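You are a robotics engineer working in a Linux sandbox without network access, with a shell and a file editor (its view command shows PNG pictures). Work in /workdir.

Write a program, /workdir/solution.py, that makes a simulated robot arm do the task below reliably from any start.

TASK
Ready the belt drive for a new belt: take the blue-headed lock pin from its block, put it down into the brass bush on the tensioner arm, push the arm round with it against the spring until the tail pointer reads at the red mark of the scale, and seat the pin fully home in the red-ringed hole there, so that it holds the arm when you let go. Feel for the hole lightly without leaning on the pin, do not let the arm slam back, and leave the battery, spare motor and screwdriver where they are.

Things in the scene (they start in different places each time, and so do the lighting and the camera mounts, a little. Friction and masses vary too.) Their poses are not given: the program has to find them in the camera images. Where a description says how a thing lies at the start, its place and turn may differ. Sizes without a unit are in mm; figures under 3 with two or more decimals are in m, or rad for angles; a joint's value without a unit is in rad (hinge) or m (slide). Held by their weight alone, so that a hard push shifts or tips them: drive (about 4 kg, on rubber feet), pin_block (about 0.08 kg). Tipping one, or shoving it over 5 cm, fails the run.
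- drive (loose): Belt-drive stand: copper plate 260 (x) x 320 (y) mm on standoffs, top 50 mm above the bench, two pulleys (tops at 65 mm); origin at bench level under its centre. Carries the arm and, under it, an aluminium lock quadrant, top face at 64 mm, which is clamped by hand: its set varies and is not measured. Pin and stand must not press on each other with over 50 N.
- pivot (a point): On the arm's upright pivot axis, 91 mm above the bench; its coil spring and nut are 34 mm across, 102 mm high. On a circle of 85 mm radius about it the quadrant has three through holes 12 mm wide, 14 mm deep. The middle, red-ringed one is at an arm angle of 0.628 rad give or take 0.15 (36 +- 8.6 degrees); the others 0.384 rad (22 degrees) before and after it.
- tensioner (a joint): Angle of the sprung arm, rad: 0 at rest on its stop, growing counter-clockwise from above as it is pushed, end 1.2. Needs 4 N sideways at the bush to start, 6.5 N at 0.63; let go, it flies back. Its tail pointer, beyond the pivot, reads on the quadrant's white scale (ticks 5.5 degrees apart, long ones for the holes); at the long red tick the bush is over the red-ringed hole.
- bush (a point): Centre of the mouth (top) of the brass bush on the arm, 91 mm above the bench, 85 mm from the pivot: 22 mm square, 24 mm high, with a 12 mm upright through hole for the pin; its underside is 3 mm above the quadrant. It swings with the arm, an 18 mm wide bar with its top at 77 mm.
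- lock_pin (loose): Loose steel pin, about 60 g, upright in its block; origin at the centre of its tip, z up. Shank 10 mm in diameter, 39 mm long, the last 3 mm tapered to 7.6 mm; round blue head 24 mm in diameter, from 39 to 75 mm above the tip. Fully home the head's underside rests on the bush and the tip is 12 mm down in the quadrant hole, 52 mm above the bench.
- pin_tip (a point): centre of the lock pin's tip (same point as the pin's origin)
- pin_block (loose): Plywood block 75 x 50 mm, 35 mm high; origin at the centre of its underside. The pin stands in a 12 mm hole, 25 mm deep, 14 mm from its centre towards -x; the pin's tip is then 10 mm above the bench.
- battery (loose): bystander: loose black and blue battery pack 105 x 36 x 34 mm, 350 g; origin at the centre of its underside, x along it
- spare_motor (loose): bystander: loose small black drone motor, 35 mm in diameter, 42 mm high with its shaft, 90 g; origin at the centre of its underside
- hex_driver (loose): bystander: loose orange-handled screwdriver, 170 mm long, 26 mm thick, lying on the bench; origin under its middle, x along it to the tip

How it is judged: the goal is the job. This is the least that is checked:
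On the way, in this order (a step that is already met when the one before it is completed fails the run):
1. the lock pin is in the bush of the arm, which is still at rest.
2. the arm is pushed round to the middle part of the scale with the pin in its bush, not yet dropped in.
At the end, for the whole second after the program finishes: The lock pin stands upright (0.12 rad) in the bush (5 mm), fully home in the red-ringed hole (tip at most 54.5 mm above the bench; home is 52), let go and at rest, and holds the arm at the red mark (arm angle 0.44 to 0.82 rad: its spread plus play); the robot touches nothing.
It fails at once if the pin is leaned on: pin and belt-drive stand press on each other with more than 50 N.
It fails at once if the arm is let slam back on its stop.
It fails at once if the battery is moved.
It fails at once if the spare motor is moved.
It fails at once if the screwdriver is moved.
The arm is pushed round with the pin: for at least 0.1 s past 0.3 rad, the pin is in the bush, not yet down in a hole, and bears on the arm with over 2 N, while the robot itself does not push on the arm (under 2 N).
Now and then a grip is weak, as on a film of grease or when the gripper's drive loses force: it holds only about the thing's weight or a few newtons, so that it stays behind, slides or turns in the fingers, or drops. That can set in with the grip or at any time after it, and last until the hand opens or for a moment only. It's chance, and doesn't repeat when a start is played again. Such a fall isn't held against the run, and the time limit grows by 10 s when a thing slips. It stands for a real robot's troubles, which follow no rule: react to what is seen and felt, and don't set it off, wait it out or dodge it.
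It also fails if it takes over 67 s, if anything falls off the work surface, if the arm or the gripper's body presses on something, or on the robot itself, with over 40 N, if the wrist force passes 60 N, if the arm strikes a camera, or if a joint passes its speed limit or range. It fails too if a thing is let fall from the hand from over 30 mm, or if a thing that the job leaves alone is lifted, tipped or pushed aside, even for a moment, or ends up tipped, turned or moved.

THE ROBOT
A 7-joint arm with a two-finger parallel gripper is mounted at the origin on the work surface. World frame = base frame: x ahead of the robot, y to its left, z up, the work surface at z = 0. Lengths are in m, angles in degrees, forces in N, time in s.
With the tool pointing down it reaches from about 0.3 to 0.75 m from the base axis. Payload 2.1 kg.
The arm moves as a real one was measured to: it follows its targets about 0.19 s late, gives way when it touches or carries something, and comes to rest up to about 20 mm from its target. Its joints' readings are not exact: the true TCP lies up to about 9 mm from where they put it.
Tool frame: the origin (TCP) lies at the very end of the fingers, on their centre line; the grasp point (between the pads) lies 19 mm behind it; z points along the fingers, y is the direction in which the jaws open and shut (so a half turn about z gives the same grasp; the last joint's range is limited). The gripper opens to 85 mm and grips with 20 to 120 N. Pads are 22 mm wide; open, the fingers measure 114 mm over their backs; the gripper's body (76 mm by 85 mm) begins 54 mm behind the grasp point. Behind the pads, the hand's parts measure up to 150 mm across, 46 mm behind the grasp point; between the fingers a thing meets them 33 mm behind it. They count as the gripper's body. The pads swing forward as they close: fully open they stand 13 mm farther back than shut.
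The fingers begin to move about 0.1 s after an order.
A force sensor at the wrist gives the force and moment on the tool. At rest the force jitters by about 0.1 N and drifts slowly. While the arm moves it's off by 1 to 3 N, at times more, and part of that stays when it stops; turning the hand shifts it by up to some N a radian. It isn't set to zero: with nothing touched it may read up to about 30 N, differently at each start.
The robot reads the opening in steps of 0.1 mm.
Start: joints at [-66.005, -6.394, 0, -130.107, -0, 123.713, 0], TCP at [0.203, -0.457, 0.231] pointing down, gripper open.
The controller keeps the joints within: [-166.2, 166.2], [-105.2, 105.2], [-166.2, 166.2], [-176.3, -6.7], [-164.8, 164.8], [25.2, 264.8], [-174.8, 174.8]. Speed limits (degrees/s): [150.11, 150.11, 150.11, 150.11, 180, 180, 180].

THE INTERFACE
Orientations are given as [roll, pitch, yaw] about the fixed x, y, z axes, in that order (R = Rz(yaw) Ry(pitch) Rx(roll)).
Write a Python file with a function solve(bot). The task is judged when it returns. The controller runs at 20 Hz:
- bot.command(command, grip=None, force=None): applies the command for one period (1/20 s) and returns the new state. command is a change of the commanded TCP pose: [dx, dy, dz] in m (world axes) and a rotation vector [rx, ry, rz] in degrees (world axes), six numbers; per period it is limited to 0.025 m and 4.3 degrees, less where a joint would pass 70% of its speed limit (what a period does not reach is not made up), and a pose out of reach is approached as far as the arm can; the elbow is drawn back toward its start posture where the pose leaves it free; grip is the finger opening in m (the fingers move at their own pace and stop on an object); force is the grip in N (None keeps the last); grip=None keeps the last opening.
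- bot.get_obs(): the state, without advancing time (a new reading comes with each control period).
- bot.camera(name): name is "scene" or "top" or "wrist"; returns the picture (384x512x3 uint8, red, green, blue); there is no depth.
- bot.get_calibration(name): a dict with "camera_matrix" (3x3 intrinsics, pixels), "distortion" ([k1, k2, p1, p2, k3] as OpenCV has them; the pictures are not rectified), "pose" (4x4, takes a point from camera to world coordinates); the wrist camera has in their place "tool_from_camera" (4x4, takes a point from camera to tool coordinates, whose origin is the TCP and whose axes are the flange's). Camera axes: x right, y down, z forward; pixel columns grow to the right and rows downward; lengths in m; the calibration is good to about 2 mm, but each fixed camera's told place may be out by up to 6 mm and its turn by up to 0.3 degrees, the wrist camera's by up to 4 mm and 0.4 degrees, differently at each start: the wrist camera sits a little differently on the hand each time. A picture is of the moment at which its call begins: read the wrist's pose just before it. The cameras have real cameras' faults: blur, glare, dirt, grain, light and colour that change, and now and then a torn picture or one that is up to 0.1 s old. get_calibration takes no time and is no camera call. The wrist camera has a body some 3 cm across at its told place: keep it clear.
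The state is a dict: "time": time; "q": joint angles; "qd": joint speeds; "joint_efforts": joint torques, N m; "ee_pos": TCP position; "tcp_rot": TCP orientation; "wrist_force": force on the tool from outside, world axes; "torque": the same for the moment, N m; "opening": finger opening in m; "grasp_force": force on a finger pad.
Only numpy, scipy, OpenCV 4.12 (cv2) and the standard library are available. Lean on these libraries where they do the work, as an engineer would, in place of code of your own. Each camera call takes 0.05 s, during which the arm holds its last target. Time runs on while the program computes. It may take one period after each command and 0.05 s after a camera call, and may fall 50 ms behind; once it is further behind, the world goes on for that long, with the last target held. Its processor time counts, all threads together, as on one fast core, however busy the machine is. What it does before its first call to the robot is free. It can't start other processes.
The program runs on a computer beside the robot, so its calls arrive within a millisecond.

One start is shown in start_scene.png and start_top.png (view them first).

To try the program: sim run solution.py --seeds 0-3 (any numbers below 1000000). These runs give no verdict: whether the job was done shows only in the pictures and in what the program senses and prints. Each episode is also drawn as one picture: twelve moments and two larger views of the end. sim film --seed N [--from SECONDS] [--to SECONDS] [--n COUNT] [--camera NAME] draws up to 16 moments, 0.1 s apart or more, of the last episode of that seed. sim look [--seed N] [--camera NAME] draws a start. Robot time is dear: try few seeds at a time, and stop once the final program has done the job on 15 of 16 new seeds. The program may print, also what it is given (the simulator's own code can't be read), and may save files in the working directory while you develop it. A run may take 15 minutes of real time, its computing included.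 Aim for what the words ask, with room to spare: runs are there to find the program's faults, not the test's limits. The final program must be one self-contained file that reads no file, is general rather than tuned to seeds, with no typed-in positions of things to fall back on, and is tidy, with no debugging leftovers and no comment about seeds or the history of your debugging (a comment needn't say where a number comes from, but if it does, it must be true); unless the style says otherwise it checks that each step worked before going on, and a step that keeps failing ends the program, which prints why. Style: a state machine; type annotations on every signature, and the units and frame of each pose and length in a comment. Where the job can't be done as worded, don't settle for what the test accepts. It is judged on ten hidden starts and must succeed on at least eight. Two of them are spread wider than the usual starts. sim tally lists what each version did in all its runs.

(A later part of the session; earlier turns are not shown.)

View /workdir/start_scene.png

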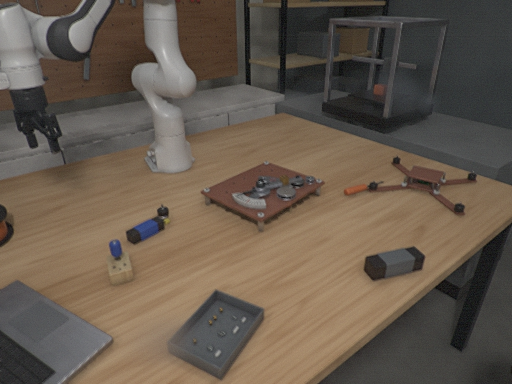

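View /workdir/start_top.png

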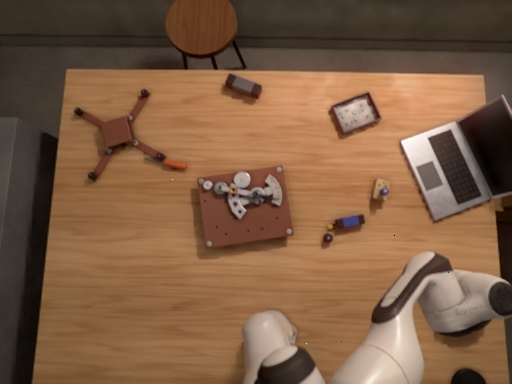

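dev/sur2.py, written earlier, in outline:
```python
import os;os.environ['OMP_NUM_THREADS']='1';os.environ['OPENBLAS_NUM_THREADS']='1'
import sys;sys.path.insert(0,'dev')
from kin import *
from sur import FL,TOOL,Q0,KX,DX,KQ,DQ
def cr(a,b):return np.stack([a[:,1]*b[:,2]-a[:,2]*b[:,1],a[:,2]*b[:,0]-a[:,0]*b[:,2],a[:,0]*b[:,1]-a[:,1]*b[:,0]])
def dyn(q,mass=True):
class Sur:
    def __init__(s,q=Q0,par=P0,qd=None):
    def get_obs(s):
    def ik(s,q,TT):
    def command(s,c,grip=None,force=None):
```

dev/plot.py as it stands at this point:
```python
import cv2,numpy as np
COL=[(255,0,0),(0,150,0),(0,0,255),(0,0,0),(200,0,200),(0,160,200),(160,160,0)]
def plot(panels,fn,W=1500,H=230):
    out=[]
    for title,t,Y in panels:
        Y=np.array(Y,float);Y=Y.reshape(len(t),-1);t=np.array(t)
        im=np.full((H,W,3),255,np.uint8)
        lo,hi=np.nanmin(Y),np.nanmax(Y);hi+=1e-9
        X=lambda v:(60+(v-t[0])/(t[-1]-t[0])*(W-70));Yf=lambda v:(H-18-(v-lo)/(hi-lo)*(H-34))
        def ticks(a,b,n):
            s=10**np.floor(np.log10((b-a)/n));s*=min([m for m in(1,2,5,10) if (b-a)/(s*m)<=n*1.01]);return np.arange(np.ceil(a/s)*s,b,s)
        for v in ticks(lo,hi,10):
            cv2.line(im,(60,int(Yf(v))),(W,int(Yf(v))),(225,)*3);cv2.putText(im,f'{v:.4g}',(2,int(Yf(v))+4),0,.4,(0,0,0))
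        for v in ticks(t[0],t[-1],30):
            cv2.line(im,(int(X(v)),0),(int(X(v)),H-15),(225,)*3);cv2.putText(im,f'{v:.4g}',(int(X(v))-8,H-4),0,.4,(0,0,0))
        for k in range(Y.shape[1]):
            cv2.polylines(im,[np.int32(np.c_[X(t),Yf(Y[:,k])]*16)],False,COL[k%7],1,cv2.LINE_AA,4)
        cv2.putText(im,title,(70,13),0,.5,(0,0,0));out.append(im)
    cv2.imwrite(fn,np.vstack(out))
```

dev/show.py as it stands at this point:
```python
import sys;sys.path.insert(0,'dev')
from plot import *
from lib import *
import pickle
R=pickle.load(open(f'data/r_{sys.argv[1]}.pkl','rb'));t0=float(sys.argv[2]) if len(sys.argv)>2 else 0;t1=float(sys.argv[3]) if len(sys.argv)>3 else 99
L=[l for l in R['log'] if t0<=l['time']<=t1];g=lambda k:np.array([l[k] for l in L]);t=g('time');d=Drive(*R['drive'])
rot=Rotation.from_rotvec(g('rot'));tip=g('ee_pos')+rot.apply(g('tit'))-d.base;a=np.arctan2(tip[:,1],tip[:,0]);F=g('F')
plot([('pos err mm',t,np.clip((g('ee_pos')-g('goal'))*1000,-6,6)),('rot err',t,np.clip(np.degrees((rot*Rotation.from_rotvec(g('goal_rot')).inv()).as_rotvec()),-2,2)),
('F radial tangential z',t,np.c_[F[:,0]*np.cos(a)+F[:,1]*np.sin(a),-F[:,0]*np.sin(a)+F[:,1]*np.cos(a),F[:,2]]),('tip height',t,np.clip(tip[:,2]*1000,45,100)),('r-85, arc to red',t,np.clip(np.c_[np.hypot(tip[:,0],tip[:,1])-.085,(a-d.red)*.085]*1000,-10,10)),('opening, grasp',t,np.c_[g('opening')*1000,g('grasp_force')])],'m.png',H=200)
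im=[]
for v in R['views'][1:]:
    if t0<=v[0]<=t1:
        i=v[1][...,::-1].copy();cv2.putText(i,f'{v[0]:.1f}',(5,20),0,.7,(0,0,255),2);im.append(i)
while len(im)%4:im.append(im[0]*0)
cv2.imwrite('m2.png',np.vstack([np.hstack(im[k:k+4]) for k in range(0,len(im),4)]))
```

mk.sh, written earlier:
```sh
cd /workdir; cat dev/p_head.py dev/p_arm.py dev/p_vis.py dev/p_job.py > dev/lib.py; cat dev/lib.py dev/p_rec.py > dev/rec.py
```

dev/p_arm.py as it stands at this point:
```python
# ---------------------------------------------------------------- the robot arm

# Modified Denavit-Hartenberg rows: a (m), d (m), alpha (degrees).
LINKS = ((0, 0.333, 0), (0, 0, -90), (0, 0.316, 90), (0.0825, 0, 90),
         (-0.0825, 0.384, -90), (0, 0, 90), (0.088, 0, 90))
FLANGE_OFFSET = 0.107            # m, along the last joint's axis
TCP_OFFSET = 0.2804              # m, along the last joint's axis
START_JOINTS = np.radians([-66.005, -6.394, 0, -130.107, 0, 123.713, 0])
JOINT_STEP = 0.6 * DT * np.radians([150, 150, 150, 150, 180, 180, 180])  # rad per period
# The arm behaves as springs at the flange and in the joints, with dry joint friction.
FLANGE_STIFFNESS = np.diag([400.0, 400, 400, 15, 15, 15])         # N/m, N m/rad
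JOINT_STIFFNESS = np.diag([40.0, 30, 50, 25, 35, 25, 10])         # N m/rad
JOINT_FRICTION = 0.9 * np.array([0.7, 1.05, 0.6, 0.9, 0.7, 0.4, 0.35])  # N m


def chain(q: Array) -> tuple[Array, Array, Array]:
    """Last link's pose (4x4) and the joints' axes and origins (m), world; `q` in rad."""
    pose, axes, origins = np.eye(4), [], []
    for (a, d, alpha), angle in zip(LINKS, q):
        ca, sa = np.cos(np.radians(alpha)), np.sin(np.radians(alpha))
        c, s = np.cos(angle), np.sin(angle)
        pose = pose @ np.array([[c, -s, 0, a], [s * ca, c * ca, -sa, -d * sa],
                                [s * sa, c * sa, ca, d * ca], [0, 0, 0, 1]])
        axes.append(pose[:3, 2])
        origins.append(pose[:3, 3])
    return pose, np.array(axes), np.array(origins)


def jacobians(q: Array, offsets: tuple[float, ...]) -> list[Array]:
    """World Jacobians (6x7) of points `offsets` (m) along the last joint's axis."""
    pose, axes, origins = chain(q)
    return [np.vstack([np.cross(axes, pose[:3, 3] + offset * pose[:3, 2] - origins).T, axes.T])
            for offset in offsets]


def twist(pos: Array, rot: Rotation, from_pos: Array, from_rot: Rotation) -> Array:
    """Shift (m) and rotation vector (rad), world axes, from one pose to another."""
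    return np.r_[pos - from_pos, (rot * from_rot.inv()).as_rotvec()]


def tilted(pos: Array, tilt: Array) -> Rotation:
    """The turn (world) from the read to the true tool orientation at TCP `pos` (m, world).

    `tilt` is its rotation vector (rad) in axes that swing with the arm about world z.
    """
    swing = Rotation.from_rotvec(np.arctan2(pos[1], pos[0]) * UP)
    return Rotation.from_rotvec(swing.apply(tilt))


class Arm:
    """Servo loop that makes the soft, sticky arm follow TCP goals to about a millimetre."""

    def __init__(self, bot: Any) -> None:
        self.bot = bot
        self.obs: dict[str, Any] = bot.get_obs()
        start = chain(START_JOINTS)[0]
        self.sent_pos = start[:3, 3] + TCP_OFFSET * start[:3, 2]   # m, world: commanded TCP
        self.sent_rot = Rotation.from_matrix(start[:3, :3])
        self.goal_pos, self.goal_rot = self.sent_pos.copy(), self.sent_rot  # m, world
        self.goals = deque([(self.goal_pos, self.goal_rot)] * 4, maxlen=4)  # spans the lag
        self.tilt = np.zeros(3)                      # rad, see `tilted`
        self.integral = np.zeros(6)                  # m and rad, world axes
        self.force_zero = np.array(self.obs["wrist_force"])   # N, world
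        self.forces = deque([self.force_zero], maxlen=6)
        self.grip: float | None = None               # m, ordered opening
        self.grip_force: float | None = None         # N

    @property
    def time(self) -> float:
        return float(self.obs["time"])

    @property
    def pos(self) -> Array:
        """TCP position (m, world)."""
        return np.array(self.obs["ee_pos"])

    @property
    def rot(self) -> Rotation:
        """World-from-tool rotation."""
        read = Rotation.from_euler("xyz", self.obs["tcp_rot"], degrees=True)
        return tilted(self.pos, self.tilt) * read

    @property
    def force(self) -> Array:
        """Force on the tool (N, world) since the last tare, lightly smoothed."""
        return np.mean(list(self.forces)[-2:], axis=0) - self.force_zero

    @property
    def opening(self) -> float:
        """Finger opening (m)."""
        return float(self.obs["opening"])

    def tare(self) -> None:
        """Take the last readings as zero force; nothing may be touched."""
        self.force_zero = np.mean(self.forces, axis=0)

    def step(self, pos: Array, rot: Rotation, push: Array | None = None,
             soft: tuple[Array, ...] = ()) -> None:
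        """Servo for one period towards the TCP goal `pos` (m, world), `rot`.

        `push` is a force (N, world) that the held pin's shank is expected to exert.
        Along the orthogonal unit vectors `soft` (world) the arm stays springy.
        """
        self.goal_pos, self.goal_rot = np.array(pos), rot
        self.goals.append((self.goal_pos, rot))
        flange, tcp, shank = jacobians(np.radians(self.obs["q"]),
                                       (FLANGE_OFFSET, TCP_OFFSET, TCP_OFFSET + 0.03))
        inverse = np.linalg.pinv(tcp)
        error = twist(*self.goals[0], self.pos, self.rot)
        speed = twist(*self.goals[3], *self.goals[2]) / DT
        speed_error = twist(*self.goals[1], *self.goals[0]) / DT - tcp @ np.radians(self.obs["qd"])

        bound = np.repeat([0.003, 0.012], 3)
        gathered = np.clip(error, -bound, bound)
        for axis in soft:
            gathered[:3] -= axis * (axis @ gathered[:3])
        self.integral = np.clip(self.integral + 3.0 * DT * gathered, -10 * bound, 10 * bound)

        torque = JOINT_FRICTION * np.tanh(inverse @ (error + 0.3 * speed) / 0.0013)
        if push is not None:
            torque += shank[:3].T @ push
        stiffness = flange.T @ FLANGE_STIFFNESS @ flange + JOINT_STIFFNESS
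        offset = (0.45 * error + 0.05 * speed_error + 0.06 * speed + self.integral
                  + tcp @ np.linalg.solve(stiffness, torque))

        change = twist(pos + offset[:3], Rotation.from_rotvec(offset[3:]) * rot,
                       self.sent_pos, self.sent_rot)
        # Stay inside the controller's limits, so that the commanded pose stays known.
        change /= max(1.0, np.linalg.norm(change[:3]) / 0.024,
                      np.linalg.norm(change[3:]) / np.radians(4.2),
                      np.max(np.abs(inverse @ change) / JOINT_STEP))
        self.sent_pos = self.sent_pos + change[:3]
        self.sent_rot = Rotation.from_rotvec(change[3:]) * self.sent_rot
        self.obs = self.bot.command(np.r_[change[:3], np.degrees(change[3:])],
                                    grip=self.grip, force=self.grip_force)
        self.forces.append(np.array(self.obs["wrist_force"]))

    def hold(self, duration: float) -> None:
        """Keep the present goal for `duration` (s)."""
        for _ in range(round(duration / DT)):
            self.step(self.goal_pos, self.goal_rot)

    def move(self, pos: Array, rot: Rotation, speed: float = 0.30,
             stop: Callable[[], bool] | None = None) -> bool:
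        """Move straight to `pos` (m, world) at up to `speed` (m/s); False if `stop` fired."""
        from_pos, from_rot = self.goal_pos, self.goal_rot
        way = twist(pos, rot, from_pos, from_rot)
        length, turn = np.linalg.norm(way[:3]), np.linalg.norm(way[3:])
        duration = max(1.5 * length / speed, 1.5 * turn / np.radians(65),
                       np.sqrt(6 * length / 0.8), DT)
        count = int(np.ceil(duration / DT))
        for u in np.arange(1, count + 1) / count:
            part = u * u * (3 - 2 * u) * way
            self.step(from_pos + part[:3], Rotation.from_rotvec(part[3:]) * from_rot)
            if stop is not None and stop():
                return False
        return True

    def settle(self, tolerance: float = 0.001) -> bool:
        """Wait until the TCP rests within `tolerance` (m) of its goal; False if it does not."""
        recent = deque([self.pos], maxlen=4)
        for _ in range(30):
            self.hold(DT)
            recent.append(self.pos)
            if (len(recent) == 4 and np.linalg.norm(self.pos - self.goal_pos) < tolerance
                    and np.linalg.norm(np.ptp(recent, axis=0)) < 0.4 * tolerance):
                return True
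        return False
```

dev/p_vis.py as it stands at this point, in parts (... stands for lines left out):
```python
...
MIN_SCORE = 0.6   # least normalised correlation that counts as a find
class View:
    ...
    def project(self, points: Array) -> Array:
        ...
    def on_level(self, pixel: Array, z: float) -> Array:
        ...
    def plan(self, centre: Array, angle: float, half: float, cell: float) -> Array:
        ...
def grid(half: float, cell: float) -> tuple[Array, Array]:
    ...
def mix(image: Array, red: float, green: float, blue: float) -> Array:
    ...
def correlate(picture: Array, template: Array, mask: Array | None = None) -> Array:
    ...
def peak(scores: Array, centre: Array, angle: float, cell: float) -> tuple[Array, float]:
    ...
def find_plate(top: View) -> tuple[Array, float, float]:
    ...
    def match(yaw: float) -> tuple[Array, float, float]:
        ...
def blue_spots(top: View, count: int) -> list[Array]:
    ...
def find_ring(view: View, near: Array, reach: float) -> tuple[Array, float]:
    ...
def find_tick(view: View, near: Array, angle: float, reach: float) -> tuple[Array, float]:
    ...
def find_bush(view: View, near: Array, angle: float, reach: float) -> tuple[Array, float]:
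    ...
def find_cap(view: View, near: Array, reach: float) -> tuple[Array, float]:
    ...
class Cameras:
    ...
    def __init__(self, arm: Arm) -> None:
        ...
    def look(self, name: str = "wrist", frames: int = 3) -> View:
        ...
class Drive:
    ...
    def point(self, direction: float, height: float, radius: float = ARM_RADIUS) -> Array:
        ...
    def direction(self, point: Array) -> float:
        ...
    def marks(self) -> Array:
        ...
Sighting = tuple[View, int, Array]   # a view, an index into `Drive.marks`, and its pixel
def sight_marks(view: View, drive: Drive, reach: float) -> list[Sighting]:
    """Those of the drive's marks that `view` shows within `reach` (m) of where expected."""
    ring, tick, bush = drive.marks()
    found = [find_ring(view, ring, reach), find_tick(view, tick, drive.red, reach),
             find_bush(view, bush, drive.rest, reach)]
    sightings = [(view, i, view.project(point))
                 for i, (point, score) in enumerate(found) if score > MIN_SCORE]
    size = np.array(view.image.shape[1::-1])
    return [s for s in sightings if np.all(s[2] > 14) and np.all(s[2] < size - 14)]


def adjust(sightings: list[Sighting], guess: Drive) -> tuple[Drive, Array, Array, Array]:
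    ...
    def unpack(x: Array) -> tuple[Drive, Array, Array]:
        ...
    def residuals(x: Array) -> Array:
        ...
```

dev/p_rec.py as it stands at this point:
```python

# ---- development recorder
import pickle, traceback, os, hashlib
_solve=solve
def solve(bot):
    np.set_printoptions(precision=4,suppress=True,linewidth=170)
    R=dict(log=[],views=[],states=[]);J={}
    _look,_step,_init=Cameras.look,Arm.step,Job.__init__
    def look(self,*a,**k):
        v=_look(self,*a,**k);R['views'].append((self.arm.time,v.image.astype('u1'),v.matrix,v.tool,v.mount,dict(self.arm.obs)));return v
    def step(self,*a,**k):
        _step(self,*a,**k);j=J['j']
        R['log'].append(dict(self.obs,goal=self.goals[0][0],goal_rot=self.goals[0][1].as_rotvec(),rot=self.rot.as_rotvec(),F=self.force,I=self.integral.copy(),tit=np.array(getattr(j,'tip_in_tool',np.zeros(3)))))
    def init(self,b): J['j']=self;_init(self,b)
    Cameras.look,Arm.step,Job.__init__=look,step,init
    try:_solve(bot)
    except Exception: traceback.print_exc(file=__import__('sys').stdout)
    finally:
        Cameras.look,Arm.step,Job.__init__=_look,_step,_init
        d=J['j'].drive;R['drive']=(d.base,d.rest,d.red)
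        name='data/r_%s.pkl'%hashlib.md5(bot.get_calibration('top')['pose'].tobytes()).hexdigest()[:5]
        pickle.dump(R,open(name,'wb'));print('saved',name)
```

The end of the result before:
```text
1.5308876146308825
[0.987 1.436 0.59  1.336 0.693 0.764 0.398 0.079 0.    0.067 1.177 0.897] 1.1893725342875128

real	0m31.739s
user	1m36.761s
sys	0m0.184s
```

```bash
cd /workdir; cat > dev/tune2.py <<'E'
import sys;sys.path.insert(0,'dev')
from sur2 import *
from plot import *
from multiprocessing import Pool
np.set_printoptions(precision=4,suppress=True,linewidth=170)
src=open('dev/p_head.py').read()+open('dev/p_arm.py').read()
for a,b in(('0.45 * error','G[0] * error'),('3.0 * DT','G[1] * DT'),('JOINT_FRICTION * np.tanh','G[2]*JOINT_FRICTION * np.tanh'),('/ 0.0013','/ G[3]'),('0.06 * speed','G[4] * speed'),('[0.003, 0.012]','[G[5],4*G[5]]'),('0.3 * speed','G[6] * speed'),('0.05 * speed_error','G[7] * speed_error')):
    assert a in src,a;src=src.replace(a,b)
NS={'__name__':'x'};exec(src,NS)
PA=np.array([.7,1.05,.6,.9,.7,.4,.35,.085,.1,.07,1.1,.85]);PB=np.array([0.9,1.3,0.6,1.2,0.69,0.6,0.4,0.075,0.,0.067,1.177,0.9])
def run(G,par,q,show=False):
    NS['G']=G;q=np.radians(q);NS['START_JOINTS']=q;a=NS['Arm'](Sur(q,par));E=[];W=[];w=[0];st=a.step
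    def step(*x,**k):
        st(*x,**k);e=NS['twist'](*a.goals[0],a.pos,a.rot);E.append(np.r_[e[:3]*1000,np.degrees(e[3:])]);W.append(w[0])
    a.step=step;R=a.goal_rot
    def mv(d,s):w[0]=0;a.move(a.goal_pos+d,R,s);a.hold(.35);w[0]=1;a.hold(.65)
    def lin(d,n):
        for i in range(n):a.step(a.goal_pos+np.array(d)/n,R)
        a.hold(.3)
    mv([.03,.25,0],.35);mv([0,0,-.07],.12);lin([0,0,-.02],25);lin([-.02,.01,0],25);mv([.003,-.002,0],.1)
    E=np.array(E);W=np.array(W,bool)
    if show:return E
    return np.sqrt((E[W]**2*[1,1,.5,1,1,.3]).sum(1).mean())+.03*np.sqrt((E[:,:3]**2).sum(1).mean())
QA=[-25,15,0,-108,0,123,-90];QB=[-30,-5,0,-130,0,125,-90]
def cost(x):
    G=np.exp(x);return (run(G,PA,QA)+run(G,PB,QB)+run(G,PB,QA))/3
if __name__=='__main__':
    G0=[.45,3,1,.0013,.06,.003,.3,.05];rng=np.random.default_rng(0);mu=np.log([.3,3,1,.002,.03,.002,.3,.04]);sg=np.ones(8)*.5;sg[2]=.2;print(cost(np.log(G0)))
    with Pool(4) as P:
        for g in range(9):
            X=mu+sg*rng.standard_normal((40,8));c=np.array(P.map(cost,X));b=X[np.argsort(c)[:8]];mu=b.mean(0);sg=.5*sg+.5*b.std(0);print(np.sort(c)[:3].round(3),np.exp(mu).round(4),flush=True)
    pn=[]
    for G in (G0,np.exp(mu)):
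        for par in (PA,PB):E=run(G,par,QA,True);pn.append(('pos',np.arange(len(E))*.05,np.clip(E[:,:3],-5,5)))
    plot(pn,'m.png')
E
time python3 dev/tune2.py
```

View /workdir/m.png

```text
1.9239977491799969
[1.252 1.391 1.441] [0.2836 3.7203 1.0898 0.0032 0.0235 0.0018 0.4106 0.0644]
[1.274 1.331 1.359] [0.2847 3.6392 1.0851 0.0043 0.0195 0.0016 0.3618 0.0603]
[1.218 1.239 1.25 ] [0.2486 4.0695 1.1242 0.0042 0.0233 0.0015 0.2734 0.0599]
[1.149 1.154 1.155] [0.2099 3.9239 1.2208 0.0042 0.0212 0.0015 0.2113 0.0732]
[1.142 1.15  1.164] [0.1821 4.0264 1.2702 0.004  0.022  0.0016 0.2747 0.0679]
[1.072 1.099 1.101] [0.1411 3.5033 1.3431 0.0042 0.0205 0.0017 0.272  0.0673]
[1.088 1.097 1.097] [0.1233 3.4433 1.3292 0.0038 0.0177 0.0016 0.2534 0.066 ]
[1.063 1.079 1.091] [0.1195 3.2176 1.3098 0.0038 0.0166 0.0017 0.2548 0.0622]
[1.068 1.084 1.089] [0.1157 3.1628 1.3436 0.0036 0.0169 0.0018 0.2267 0.0612]

real	4m14.244s
user	14m45.772s
sys	0m0.283s
```

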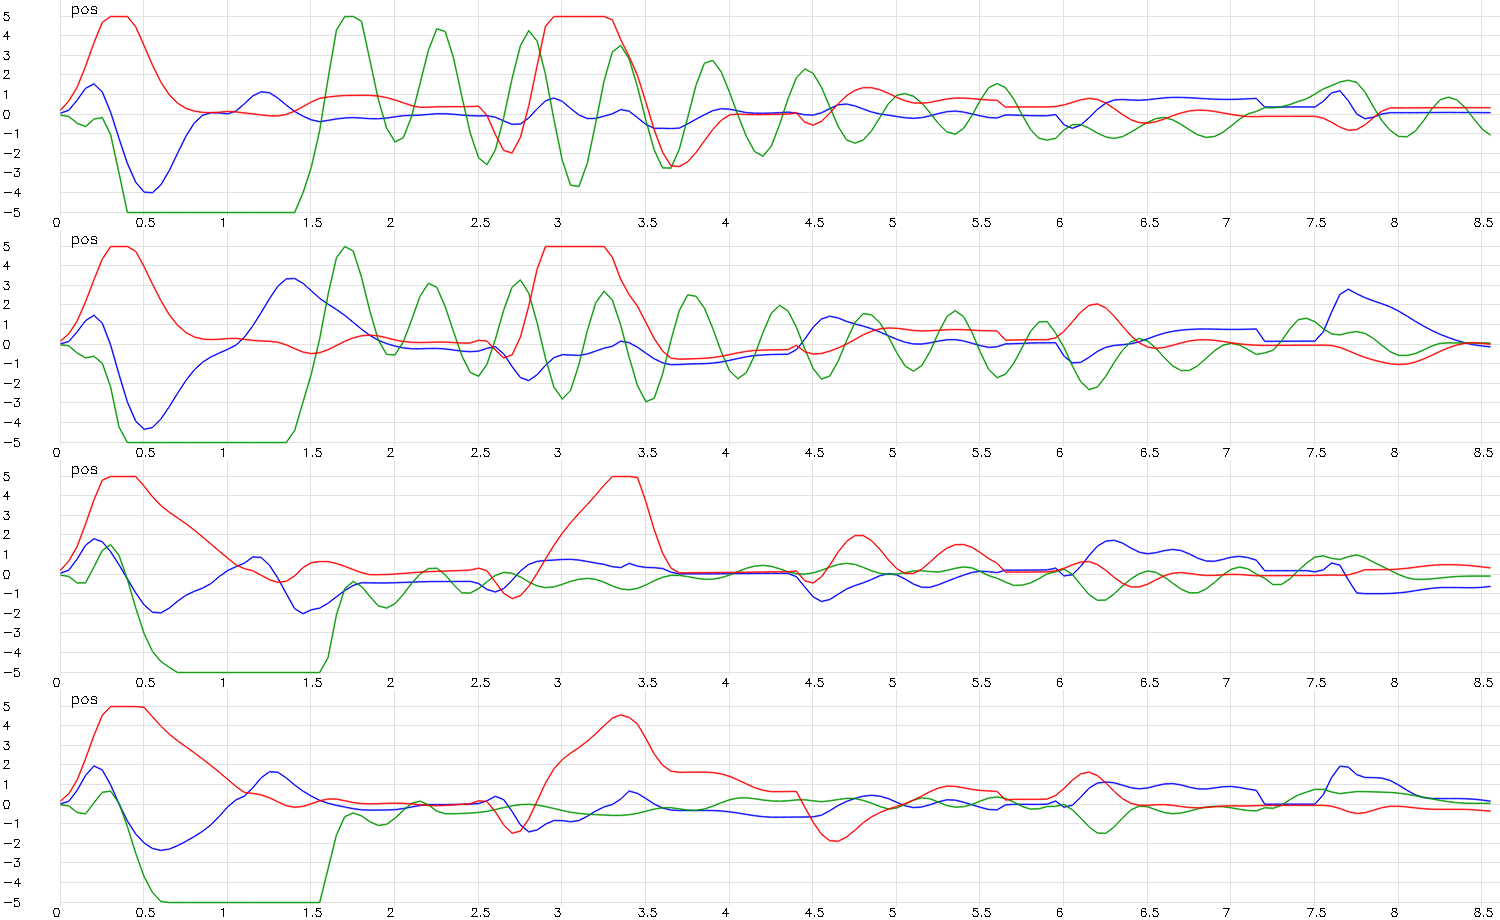

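```bash
cd /workdir; python3 - <<'E'
s=open('dev/p_arm.py').read()
for a,b in(('0.45 * error','0.15 * error'),('3.0 * DT','3.2 * DT'),('0.9 * np.array([0.7, 1.05, 0.6, 0.9, 0.7, 0.4, 0.35])','np.array([0.8, 1.2, 0.65, 1.05, 0.8, 0.48, 0.4])'),('/ 0.0013','/ 0.0036'),('0.06 * speed','0.02 * speed'),('[0.003, 0.012]','[0.002, 0.008]'),('0.3 * speed','0.25 * speed'),('0.05 * speed_error','0.06 * speed_error'),('-10 * bound, 10 * bound','-12 * bound, 12 * bound')):
    assert a in s,a;s=s.replace(a,b)
open('dev/p_arm.py','w').write(s)
s=open('dev/p_vis.py').read()
s=s.replace('''    found = [find_ring(view, ring, reach), find_tick(view, tick, drive.red, reach),
             find_bush(view, bush, drive.rest, reach)]
''','''    found = [find_ring(view, ring, reach), find_tick(view, tick, drive.red, reach)]
    if min(score for _, score in found) > MIN_SCORE:
        # The bush's hole looks much like the quadrant's, so it is sought close to its place.
        weights = np.array([TICK_RADIUS, ARM_RADIUS]) / (TICK_RADIUS + ARM_RADIUS)
        bush = bush + weights @ [found[0][0] - ring, found[1][0] - tick]
    found.append(find_bush(view, bush, drive.rest, 0.008))
''')
open('dev/p_vis.py','w').write(s)
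E
sed -i 's/I=self.integral.copy(),/I=self.integral.copy(),sent=self.sent_pos.copy(),sent_rot=self.sent_rot.as_rotvec(),/' dev/p_rec.py
sh dev/mk.sh; sim run dev/rec.py --seeds 0; python3 dev/show.py 331d4
```

View /workdir/m.png

View /workdir/m2.png

```text
seed 0: ran (34.14 s, 0.09 s of it while the program computed)
  peaks (forces smoothed over 0.04 s; joint_speed as a share of its limit): {'wrist_N': 11.51, 'joint_speed': 0.32}
  printed:
      0.0 s  SURVEY
    Drive(base=array([ 0.5624, -0.0366,  0.    ]), rest=0.9232940271609642, red=1.551294027160964) 0.8944395780563354
      0.1 s  MEASURE_DRIVE
    Drive(base=array([ 0.5633, -0.0501, -0.0015]), rest=np.float64(0.9470419320486003), red=np.float64(1.5324844908986253)) [-0.0015  0.0001 -0.    ] [0. 0. 0.] [0.0222 0.0068 0.0235]
    Drive(base=array([ 0.5609, -0.0478, -0.0018]), rest=np.float64(0.9417059470786122), red=np.float64(1.5304971712016)) [ 0.0074 -0.0009  0.0008] [-0.0021 -0.      0.    ] [0.0618 0.1729 0.1134 0.161  0.1241 0.0939]
    Drive(base=array([ 0.5594, -0.0446, -0.0012]), rest=np.float64(0.9336452699592449), red=np.float64(1.530188520940236)) [0.0275 0.0072 0.0001] [-0.0033  0.0001  0.    ] [0.1542 0.1663 0.2805 0.1828 0.3756 0.6531 0.4227 0.2906 0.1674]
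      7.6 s  FIND_PIN
    [ 0.5491 -0.3806  0.0838] 0.9025259017944336
    [ 0.5492 -0.3804  0.0838] 0.8879856467247009
     12.2 s  GRASP
    pre (array([ 0.5497, -0.3793,  0.0838]), 0.8191478848457336)
    [ 0.5494 -0.3786  0.0838] 0.7023656368255615 0.021808 [ 0.0899 -0.066  -0.8326] 78.26031446456909 [ 0.0015 -0.0017 -0.0247]
     15.3 s  LIFT
     16.5 s  CARRY
     19.7 s  INSERT
     21.9 s  SWING
     24.8 s  FEEL
    top 0.06291816000238713
    hole 0.003635789523246319
     27.6 s  SEAT
    home 0.05073436293596655
     30.7 s  RELEASE
     32.2 s  INSPECT
    [0.5628 0.0403 0.1258] (array([0.5674, 0.041 , 0.1258]), 0.80912184715271)
    saved data/r_331d4.pkl
seed 0 drawn, picture: /workdir/pics/film_4_0.png
1 run
```

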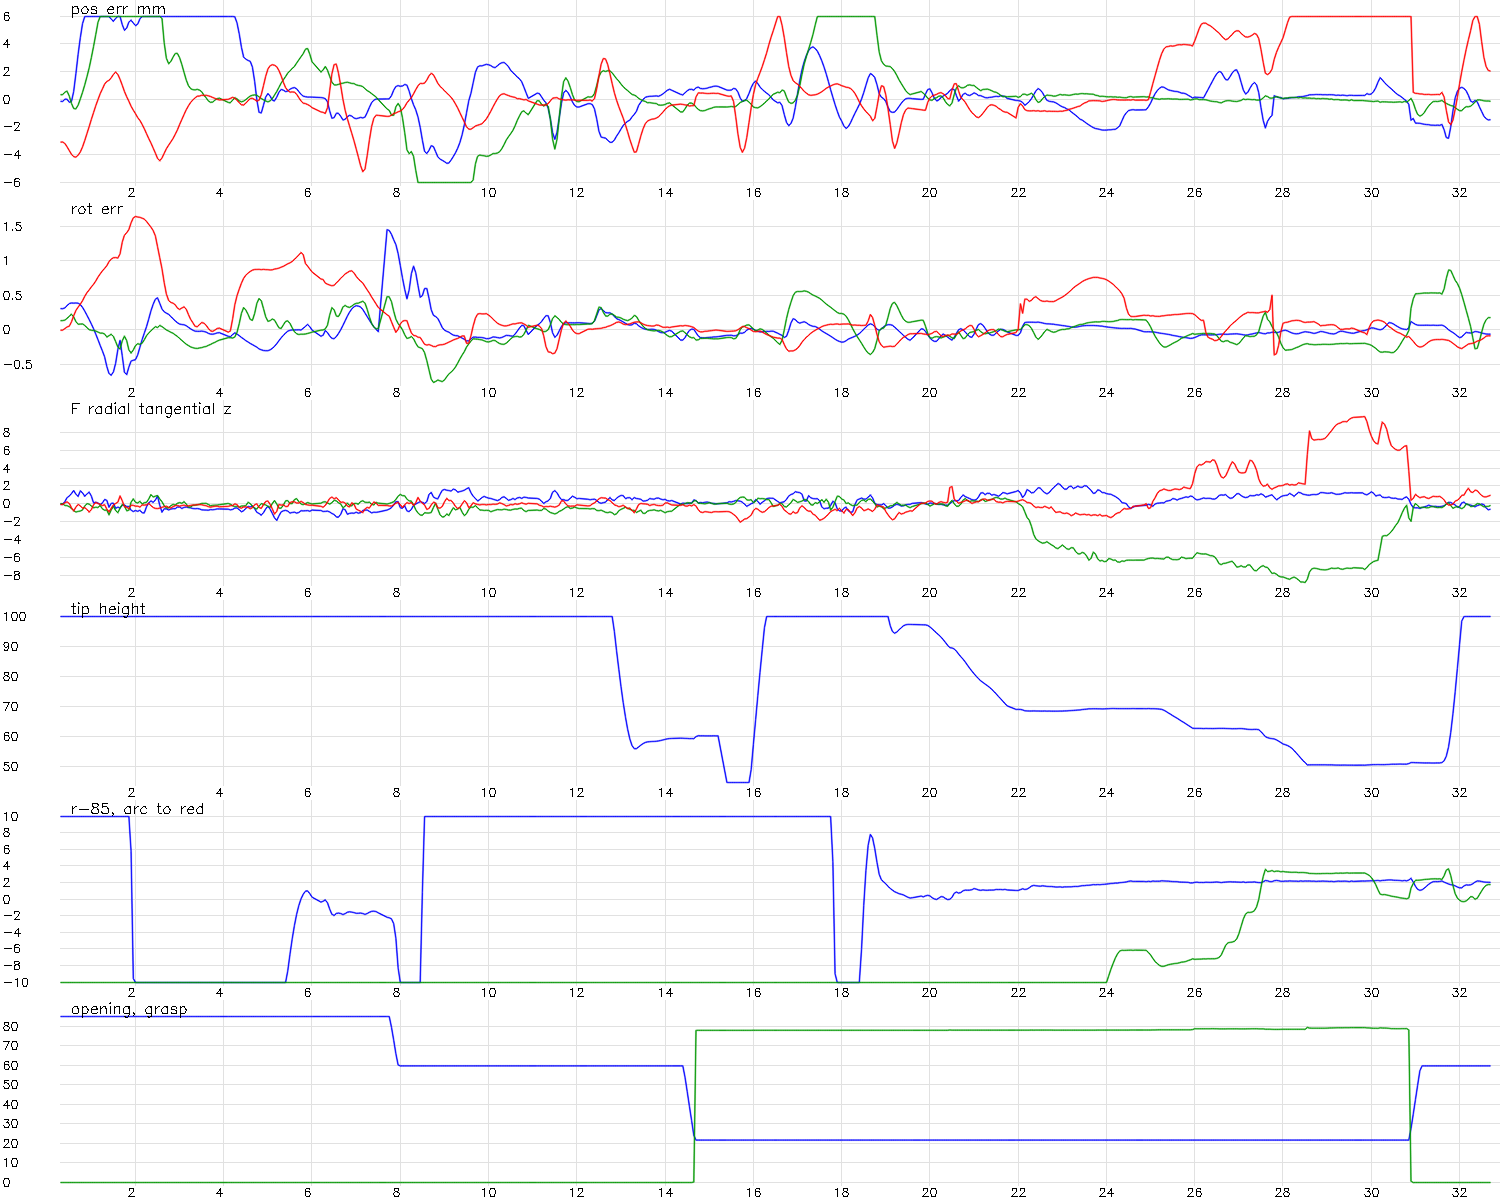

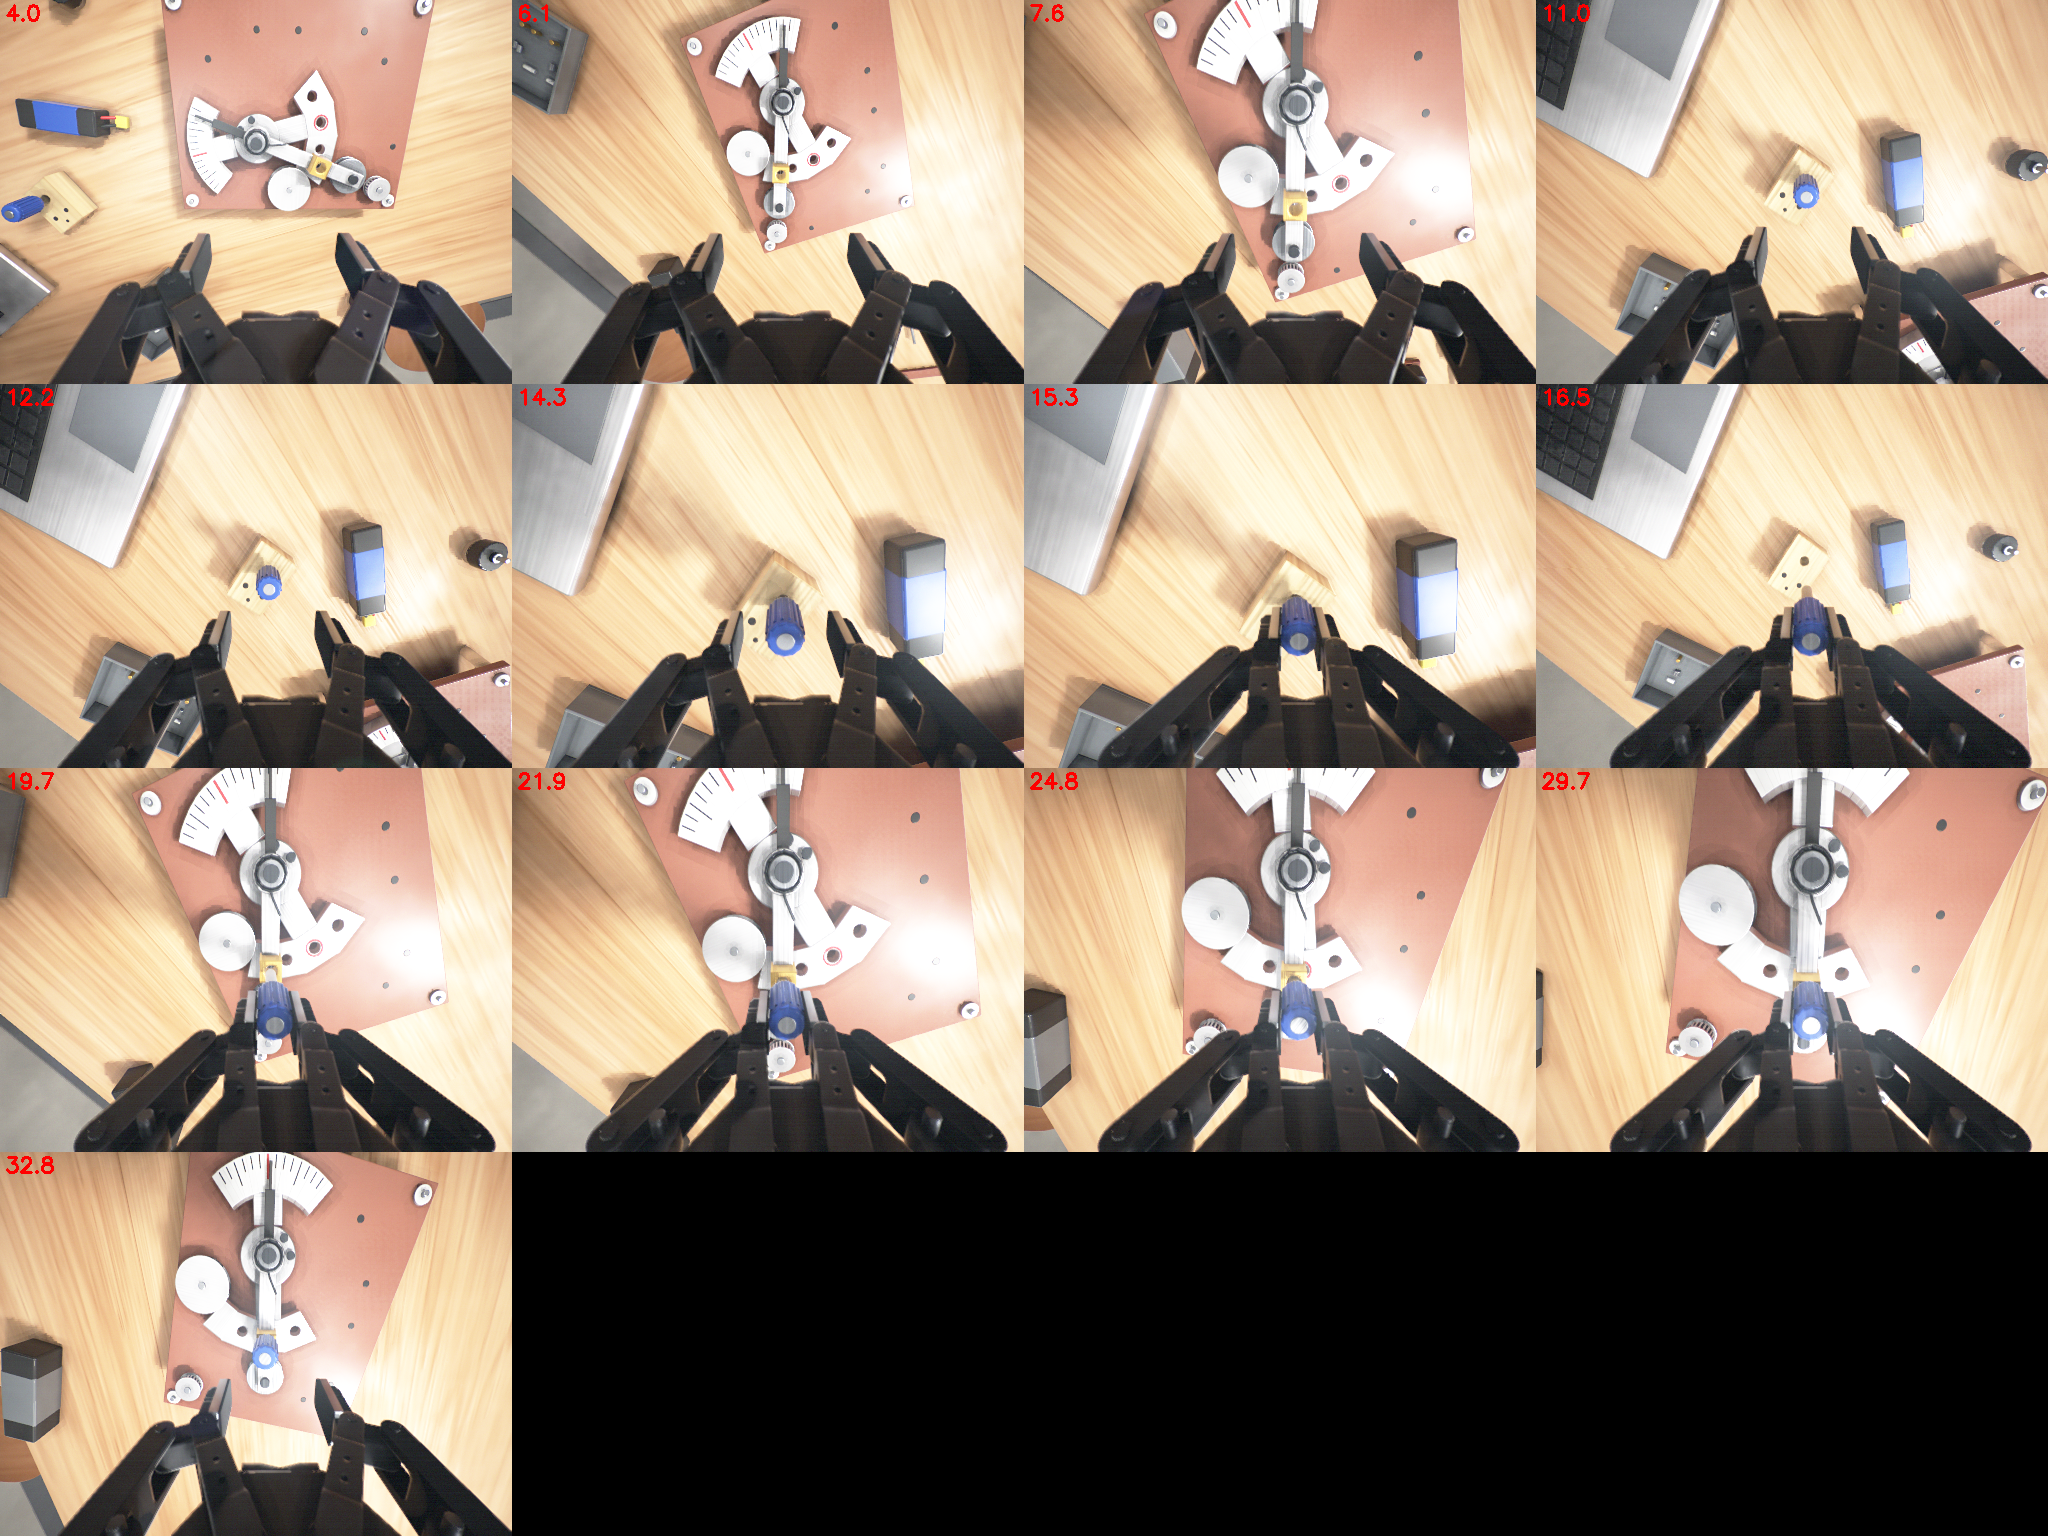

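```bash
cd /workdir; sim run dev/rec.py --seeds 1-6 | grep -v "^ *Drive.*0. 0. 0.\]" | sed 's/np.float64//g'
```

```text
seed 1: ran (35.39 s, 0.29 s of it while the program computed)
  peaks (forces smoothed over 0.04 s; joint_speed as a share of its limit): {'wrist_N': 11.0, 'joint_speed': 0.33}
  printed:
      0.0 s  SURVEY
    Drive(base=array([0.4581, 0.1486, 0.    ]), rest=1.4992526803190926, red=2.1272526803190925) 0.8907585740089417
      0.1 s  MEASURE_DRIVE
    Drive(base=array([ 0.4718,  0.1284, -0.0009]), rest=(1.5093412144763108), red=(2.1949286103462953)) [-0.0009 -0.0001 -0.    ] [ 0. -0.  0.] [0.0189 0.0071 0.0201]
    Drive(base=array([ 0.4679,  0.1323, -0.0019]), rest=(1.4986867214106603), red=(2.1920619153672973)) [ 0.0079 -0.     -0.0011] [-0.0015 -0.0025  0.    ] [0.0341 0.1541 0.1652 0.0812 0.1113 0.1819]
    Drive(base=array([ 0.4668,  0.1345, -0.0024]), rest=(1.4937581822943036), red=(2.193727854271887)) [ 0.0238 -0.0007 -0.0004] [-0.0026 -0.0026  0.    ] [0.2268 0.0759 0.1887 0.1192 0.1613 0.3795 0.3758 0.1853 0.0885]
      8.1 s  FIND_PIN
    [ 0.4656 -0.3327  0.0826] 0.9422752261161804
    [ 0.4652 -0.3324  0.0826] 0.9185167551040649
     13.0 s  GRASP
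    pre (array([ 0.465 , -0.3308,  0.0826]), 0.8760643601417542)
    [ 0.4656 -0.3304  0.0826] 0.7160387635231018 0.021924 [-0.2759 -0.2222 -0.7292] 78.2553505897522 [ 0.0023 -0.0005 -0.0249]
     16.2 s  LIFT
     17.4 s  CARRY
     21.4 s  INSERT
     23.5 s  SWING
     26.4 s  FEEL
    top 0.06306356311659855
    hole 0.0007710093152061504
     28.8 s  SEAT
    home 0.05092330393747864
     31.9 s  RELEASE
     33.4 s  INSPECT
    [0.4172 0.2036 0.1246] (array([0.4202, 0.2077, 0.1246]), 0.8819239139556885)
    saved data/r_f1655.pkl
seed 2: ran (35.07 s, 0.12 s of it while the program computed)
  peaks (forces smoothed over 0.04 s; joint_speed as a share of its limit): {'wrist_N': 11.82, 'joint_speed': 0.33}
  printed:
      0.0 s  SURVEY
    Drive(base=array([0.6111, 0.0465, 0.    ]), rest=0.9756539047207939, red=1.6036539047207938) 0.9330475330352783
      0.1 s  MEASURE_DRIVE
    Drive(base=array([ 0.6115,  0.0363, -0.0023]), rest=(0.9773367526755077), red=(1.7334544533421627)) [ 0.0051  0.0019 -0.    ] [-0. -0.  0.] [0.1229 0.0531 0.1223]
    Drive(base=array([ 0.6077,  0.0381, -0.0026]), rest=(0.973504110654526), red=(1.7343721237717542)) [0.0165 0.0007 0.0021] [-0.0032  0.0009  0.    ] [0.1032 0.0303 0.0661 0.1152 0.0659 0.144 ]
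    Drive(base=array([ 0.6074,  0.0393, -0.0021]), rest=(0.9718757505386952), red=(1.735935913312812)) [0.0247 0.0008 0.002 ] [-0.0039  0.0006  0.    ] [0.1962 0.2498 0.0518 0.2274 0.3173 0.1561 0.2256 0.2175 0.2924]
      8.4 s  FIND_PIN
    [ 0.4963 -0.2084  0.0829] 0.8705154061317444
    [ 0.4962 -0.208   0.0829] 0.8732683658599854
     12.4 s  GRASP
    pre (array([ 0.4964, -0.2076,  0.0829]), 0.8214401602745056)
    [ 0.4968 -0.2076  0.0829] 0.6697776317596436 0.021808 [-0.2263  0.2346 -0.3747] 78.2552182674408 [ 0.0004 -0.0004 -0.0246]
     16.0 s  LIFT
     17.2 s  CARRY
     21.1 s  INSERT
     23.1 s  SWING
     26.0 s  FEEL
    top 0.06364547195376176
    hole 0.0008489557927208347
     28.5 s  SEAT
    home 0.05141590266609274
     31.7 s  RELEASE
     33.1 s  INSPECT
    [0.5934 0.1232 0.1249] (array([0.5976, 0.1247, 0.1249]), 0.836532473564148)
    saved data/r_d3d24.pkl
seed 3: ran (32.85 s, 0.1 s of it while the program computed)
  peaks (forces smoothed over 0.04 s; joint_speed as a share of its limit): {'wrist_N': 10.64, 'joint_speed': 0.32}
  printed:
      0.0 s  SURVEY
    Drive(base=array([ 0.551 , -0.0397,  0.    ]), rest=1.2549065850398866, red=1.8829065850398865) 0.8931570053100586
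      0.1 s  MEASURE_DRIVE
    Drive(base=array([ 0.5534, -0.0462, -0.0005]), rest=(1.2689027930913686), red=(1.9300342132188937)) [ 0.0078  0.0059 -0.    ] [-0. -0.  0.] [0.171  0.0619 0.1686]
    Drive(base=array([ 0.5526, -0.0442, -0.0008]), rest=(1.2625054097576036), red=(1.928542342161652)) [ 0.018   0.0073 -0.    ] [-0.0003 -0.0001  0.    ] [0.1439 0.018  0.1511 0.0889 0.0894 0.1342]
    Drive(base=array([ 0.5528, -0.0432, -0.0004]), rest=(1.2631468519628597), red=(1.9299941242593106)) [ 0.0246  0.0046 -0.0001] [-0.0009 -0.0006  0.    ] [0.2246 0.1933 0.0585 0.2209 0.338  0.2347 0.2409 0.2499 0.1278]
      7.6 s  FIND_PIN
    [ 0.6246 -0.2285  0.0846] 0.9182168841362
    [ 0.6246 -0.2286  0.0846] 0.9041001796722412
     11.4 s  GRASP
    pre (array([ 0.6246, -0.2274,  0.0846]), 0.8535739779472351)
    [ 0.6251 -0.227   0.0846] 0.796229898929596 0.021808 [ 0.0951  0.0245 -0.6736] 78.26673746109009 [ 0.0017 -0.0011 -0.0246]
     14.5 s  LIFT
     15.7 s  CARRY
     18.7 s  INSERT
     20.9 s  SWING
     23.8 s  FEEL
    top 0.06253878732589037
    hole 0.0005347110178411851
     26.2 s  SEAT
    home 0.05037942306366827
     29.4 s  RELEASE
     30.9 s  INSPECT
    [0.5229 0.0363 0.1266] (array([0.5267, 0.0388, 0.1266]), 0.8623444437980652)
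    saved data/r_5b903.pkl
seed 4: ran (26.61 s, 0.11 s of it while the program computed)
  peaks (forces smoothed over 0.04 s; joint_speed as a share of its limit): {'wrist_N': 4.95, 'joint_speed': 0.32}
  printed:
      0.0 s  SURVEY
    Drive(base=array([ 0.5698, -0.0321,  0.    ]), rest=0.9582006122008508, red=1.5862006122008507) 0.9297940135002136
      0.1 s  MEASURE_DRIVE
    Drive(base=array([ 0.5798, -0.0417, -0.0065]), rest=(0.9795138880203489), red=(1.6030769828051443)) [ 0.0002 -0.007  -0.0012] [ 0.0011 -0.0008  0.    ] [0.1407 0.368  0.4018 0.4002 0.1837 0.4324]
    Drive(base=array([ 0.5779, -0.0369, -0.0071]), rest=(0.9648127794142435), red=(1.605195636621153)) [0.0297 0.0038 0.002 ] [0.0002 0.0002 0.    ] [0.4355 0.3643 0.5255 0.265  0.2375 0.8561 0.6807 0.2953]
      7.9 s  FIND_PIN
    [ 0.5247 -0.3018  0.0779] 0.8464734554290771
    [ 0.5244 -0.3018  0.0779] 0.8613036274909973
     11.5 s  GRASP
    pre (array([ 0.5249, -0.3009,  0.0779]), 0.7219257950782776)
    [ 0.5227 -0.3066  0.0779] 0.14940832555294037 0.022156 [-0.0505 -0.1054 -0.4489] 78.23140740394592 [-0.0049  0.0008 -0.0247]
     15.2 s  LIFT
     16.3 s  CARRY
     19.3 s  INSERT
    stopped: no insert
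    saved data/r_ce56a.pkl
seed 5: ran (35.7 s, 0.2 s of it while the program computed)
  peaks (forces smoothed over 0.04 s; joint_speed as a share of its limit): {'wrist_N': 11.61, 'joint_speed': 0.32}
  printed:
      0.0 s  SURVEY
    Drive(base=array([0.5584, 0.0032, 0.    ]), rest=1.0803736598404539, red=1.7083736598404538) 0.9230049252510071
      0.1 s  MEASURE_DRIVE
    Drive(base=array([ 0.5643, -0.0051, -0.0044]), rest=(1.0984041428125435), red=(1.832472688168855)) [ 0.009  -0.0048 -0.0002] [0.0018 0.0006 0.    ] [0.052  0.1649 0.1776 0.1797 0.087  0.1108]
    Drive(base=array([ 0.5628, -0.0029, -0.0042]), rest=(1.0927025414735034), red=(1.8356403379592001)) [0.0235 0.0027 0.0017] [0.0011 0.0009 0.    ] [0.2463 0.0502 0.2527 0.2075 0.121  0.4493 0.4132 0.2103 0.0878]
      7.9 s  FIND_PIN
    [ 0.4575 -0.4327  0.0808] 0.9106848239898682
    [ 0.4576 -0.4326  0.0808] 0.9080403447151184
     12.7 s  GRASP
    pre (array([ 0.4579, -0.4315,  0.0808]), 0.8468903303146362)
    [ 0.4588 -0.4307  0.0808] 0.7312096357345581 0.02204 [-0.0312 -0.0724 -0.587 ] 78.2395327091217 [ 0.0024 -0.0004 -0.0246]
     16.4 s  LIFT
     17.6 s  CARRY
     21.4 s  INSERT
     23.6 s  SWING
     26.4 s  FEEL
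    top 0.06292729257983987
    hole 0.001480218546213873
     29.1 s  SEAT
    home 0.050758052911821595
     32.2 s  RELEASE
     33.7 s  INSPECT
    [0.5405 0.0791 0.1228] (array([0.544 , 0.0817, 0.1228]), 0.8765627145767212)
    saved data/r_e7b98.pkl
seed 6: ran (35.12 s, 0.07 s of it while the program computed)
  peaks (forces smoothed over 0.04 s; joint_speed as a share of its limit): {'wrist_N': 11.53, 'joint_speed': 0.33}
  printed:
      0.0 s  SURVEY
    Drive(base=array([0.6462, 0.0079, 0.    ]), rest=1.1501868299202267, red=1.7781868299202266) 0.9144774079322815
      0.1 s  MEASURE_DRIVE
    Drive(base=array([ 0.652 , -0.0018,  0.0003]), rest=(1.1578141156690107), red=(1.7924467680056129)) [-0.0024 -0.001   0.    ] [ 0. -0.  0.] [0.0487 0.0171 0.0476]
    Drive(base=array([ 0.6514, -0.0006,  0.0002]), rest=(1.1535610720708165), red=(1.7902291552313114)) [ 0.0077 -0.0034  0.0005] [-0.0006  0.0003  0.    ] [0.0427 0.1779 0.1493 0.3055 0.112  0.1497]
    Drive(base=array([ 0.65  ,  0.0017, -0.0003]), rest=(1.1447277887693044), red=(1.7920797698498274)) [0.0233 0.0035 0.0011] [-0.0014  0.0009  0.    ] [0.2595 0.0985 0.1729 0.3503 0.088  0.4401 0.3585 0.1702 0.1143]
      8.4 s  FIND_PIN
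    [ 0.4646 -0.3453  0.0847] 0.8861183524131775
    [ 0.4646 -0.3451  0.0847] 0.8776100277900696
     12.2 s  GRASP
    pre (array([ 0.4653, -0.3437,  0.0847]), 0.7438888549804688)
    [ 0.4657 -0.3433  0.0847] 0.6196539402008057 0.021808 [ 0.2151  0.2302 -0.5027] 78.26210618019104 [ 0.0021 -0.0009 -0.0246]
     15.4 s  LIFT
     16.6 s  CARRY
     21.1 s  INSERT
     23.1 s  SWING
     26.0 s  FEEL
    top 0.06349735779280799
    hole 0.0012790619212025114
     28.6 s  SEAT
    home 0.0512850515269279
     31.7 s  RELEASE
     33.2 s  INSPECT
    [0.6313 0.0847 0.1267] (array([0.6343, 0.0868, 0.1267]), 0.8426507711410522)
    saved data/r_7f4e4.pkl
seed 1 drawn, picture: /workdir/pics/film_10_1.png
seed 2 drawn, picture: /workdir/pics/film_10_2.png
seed 3 drawn, picture: /workdir/pics/film_10_3.png
seed 4 drawn, picture: /workdir/pics/film_10_4.png
seed 5 drawn, picture: /workdir/pics/film_10_5.png
seed 6 drawn, picture: /workdir/pics/film_10_6.png
6 run
```

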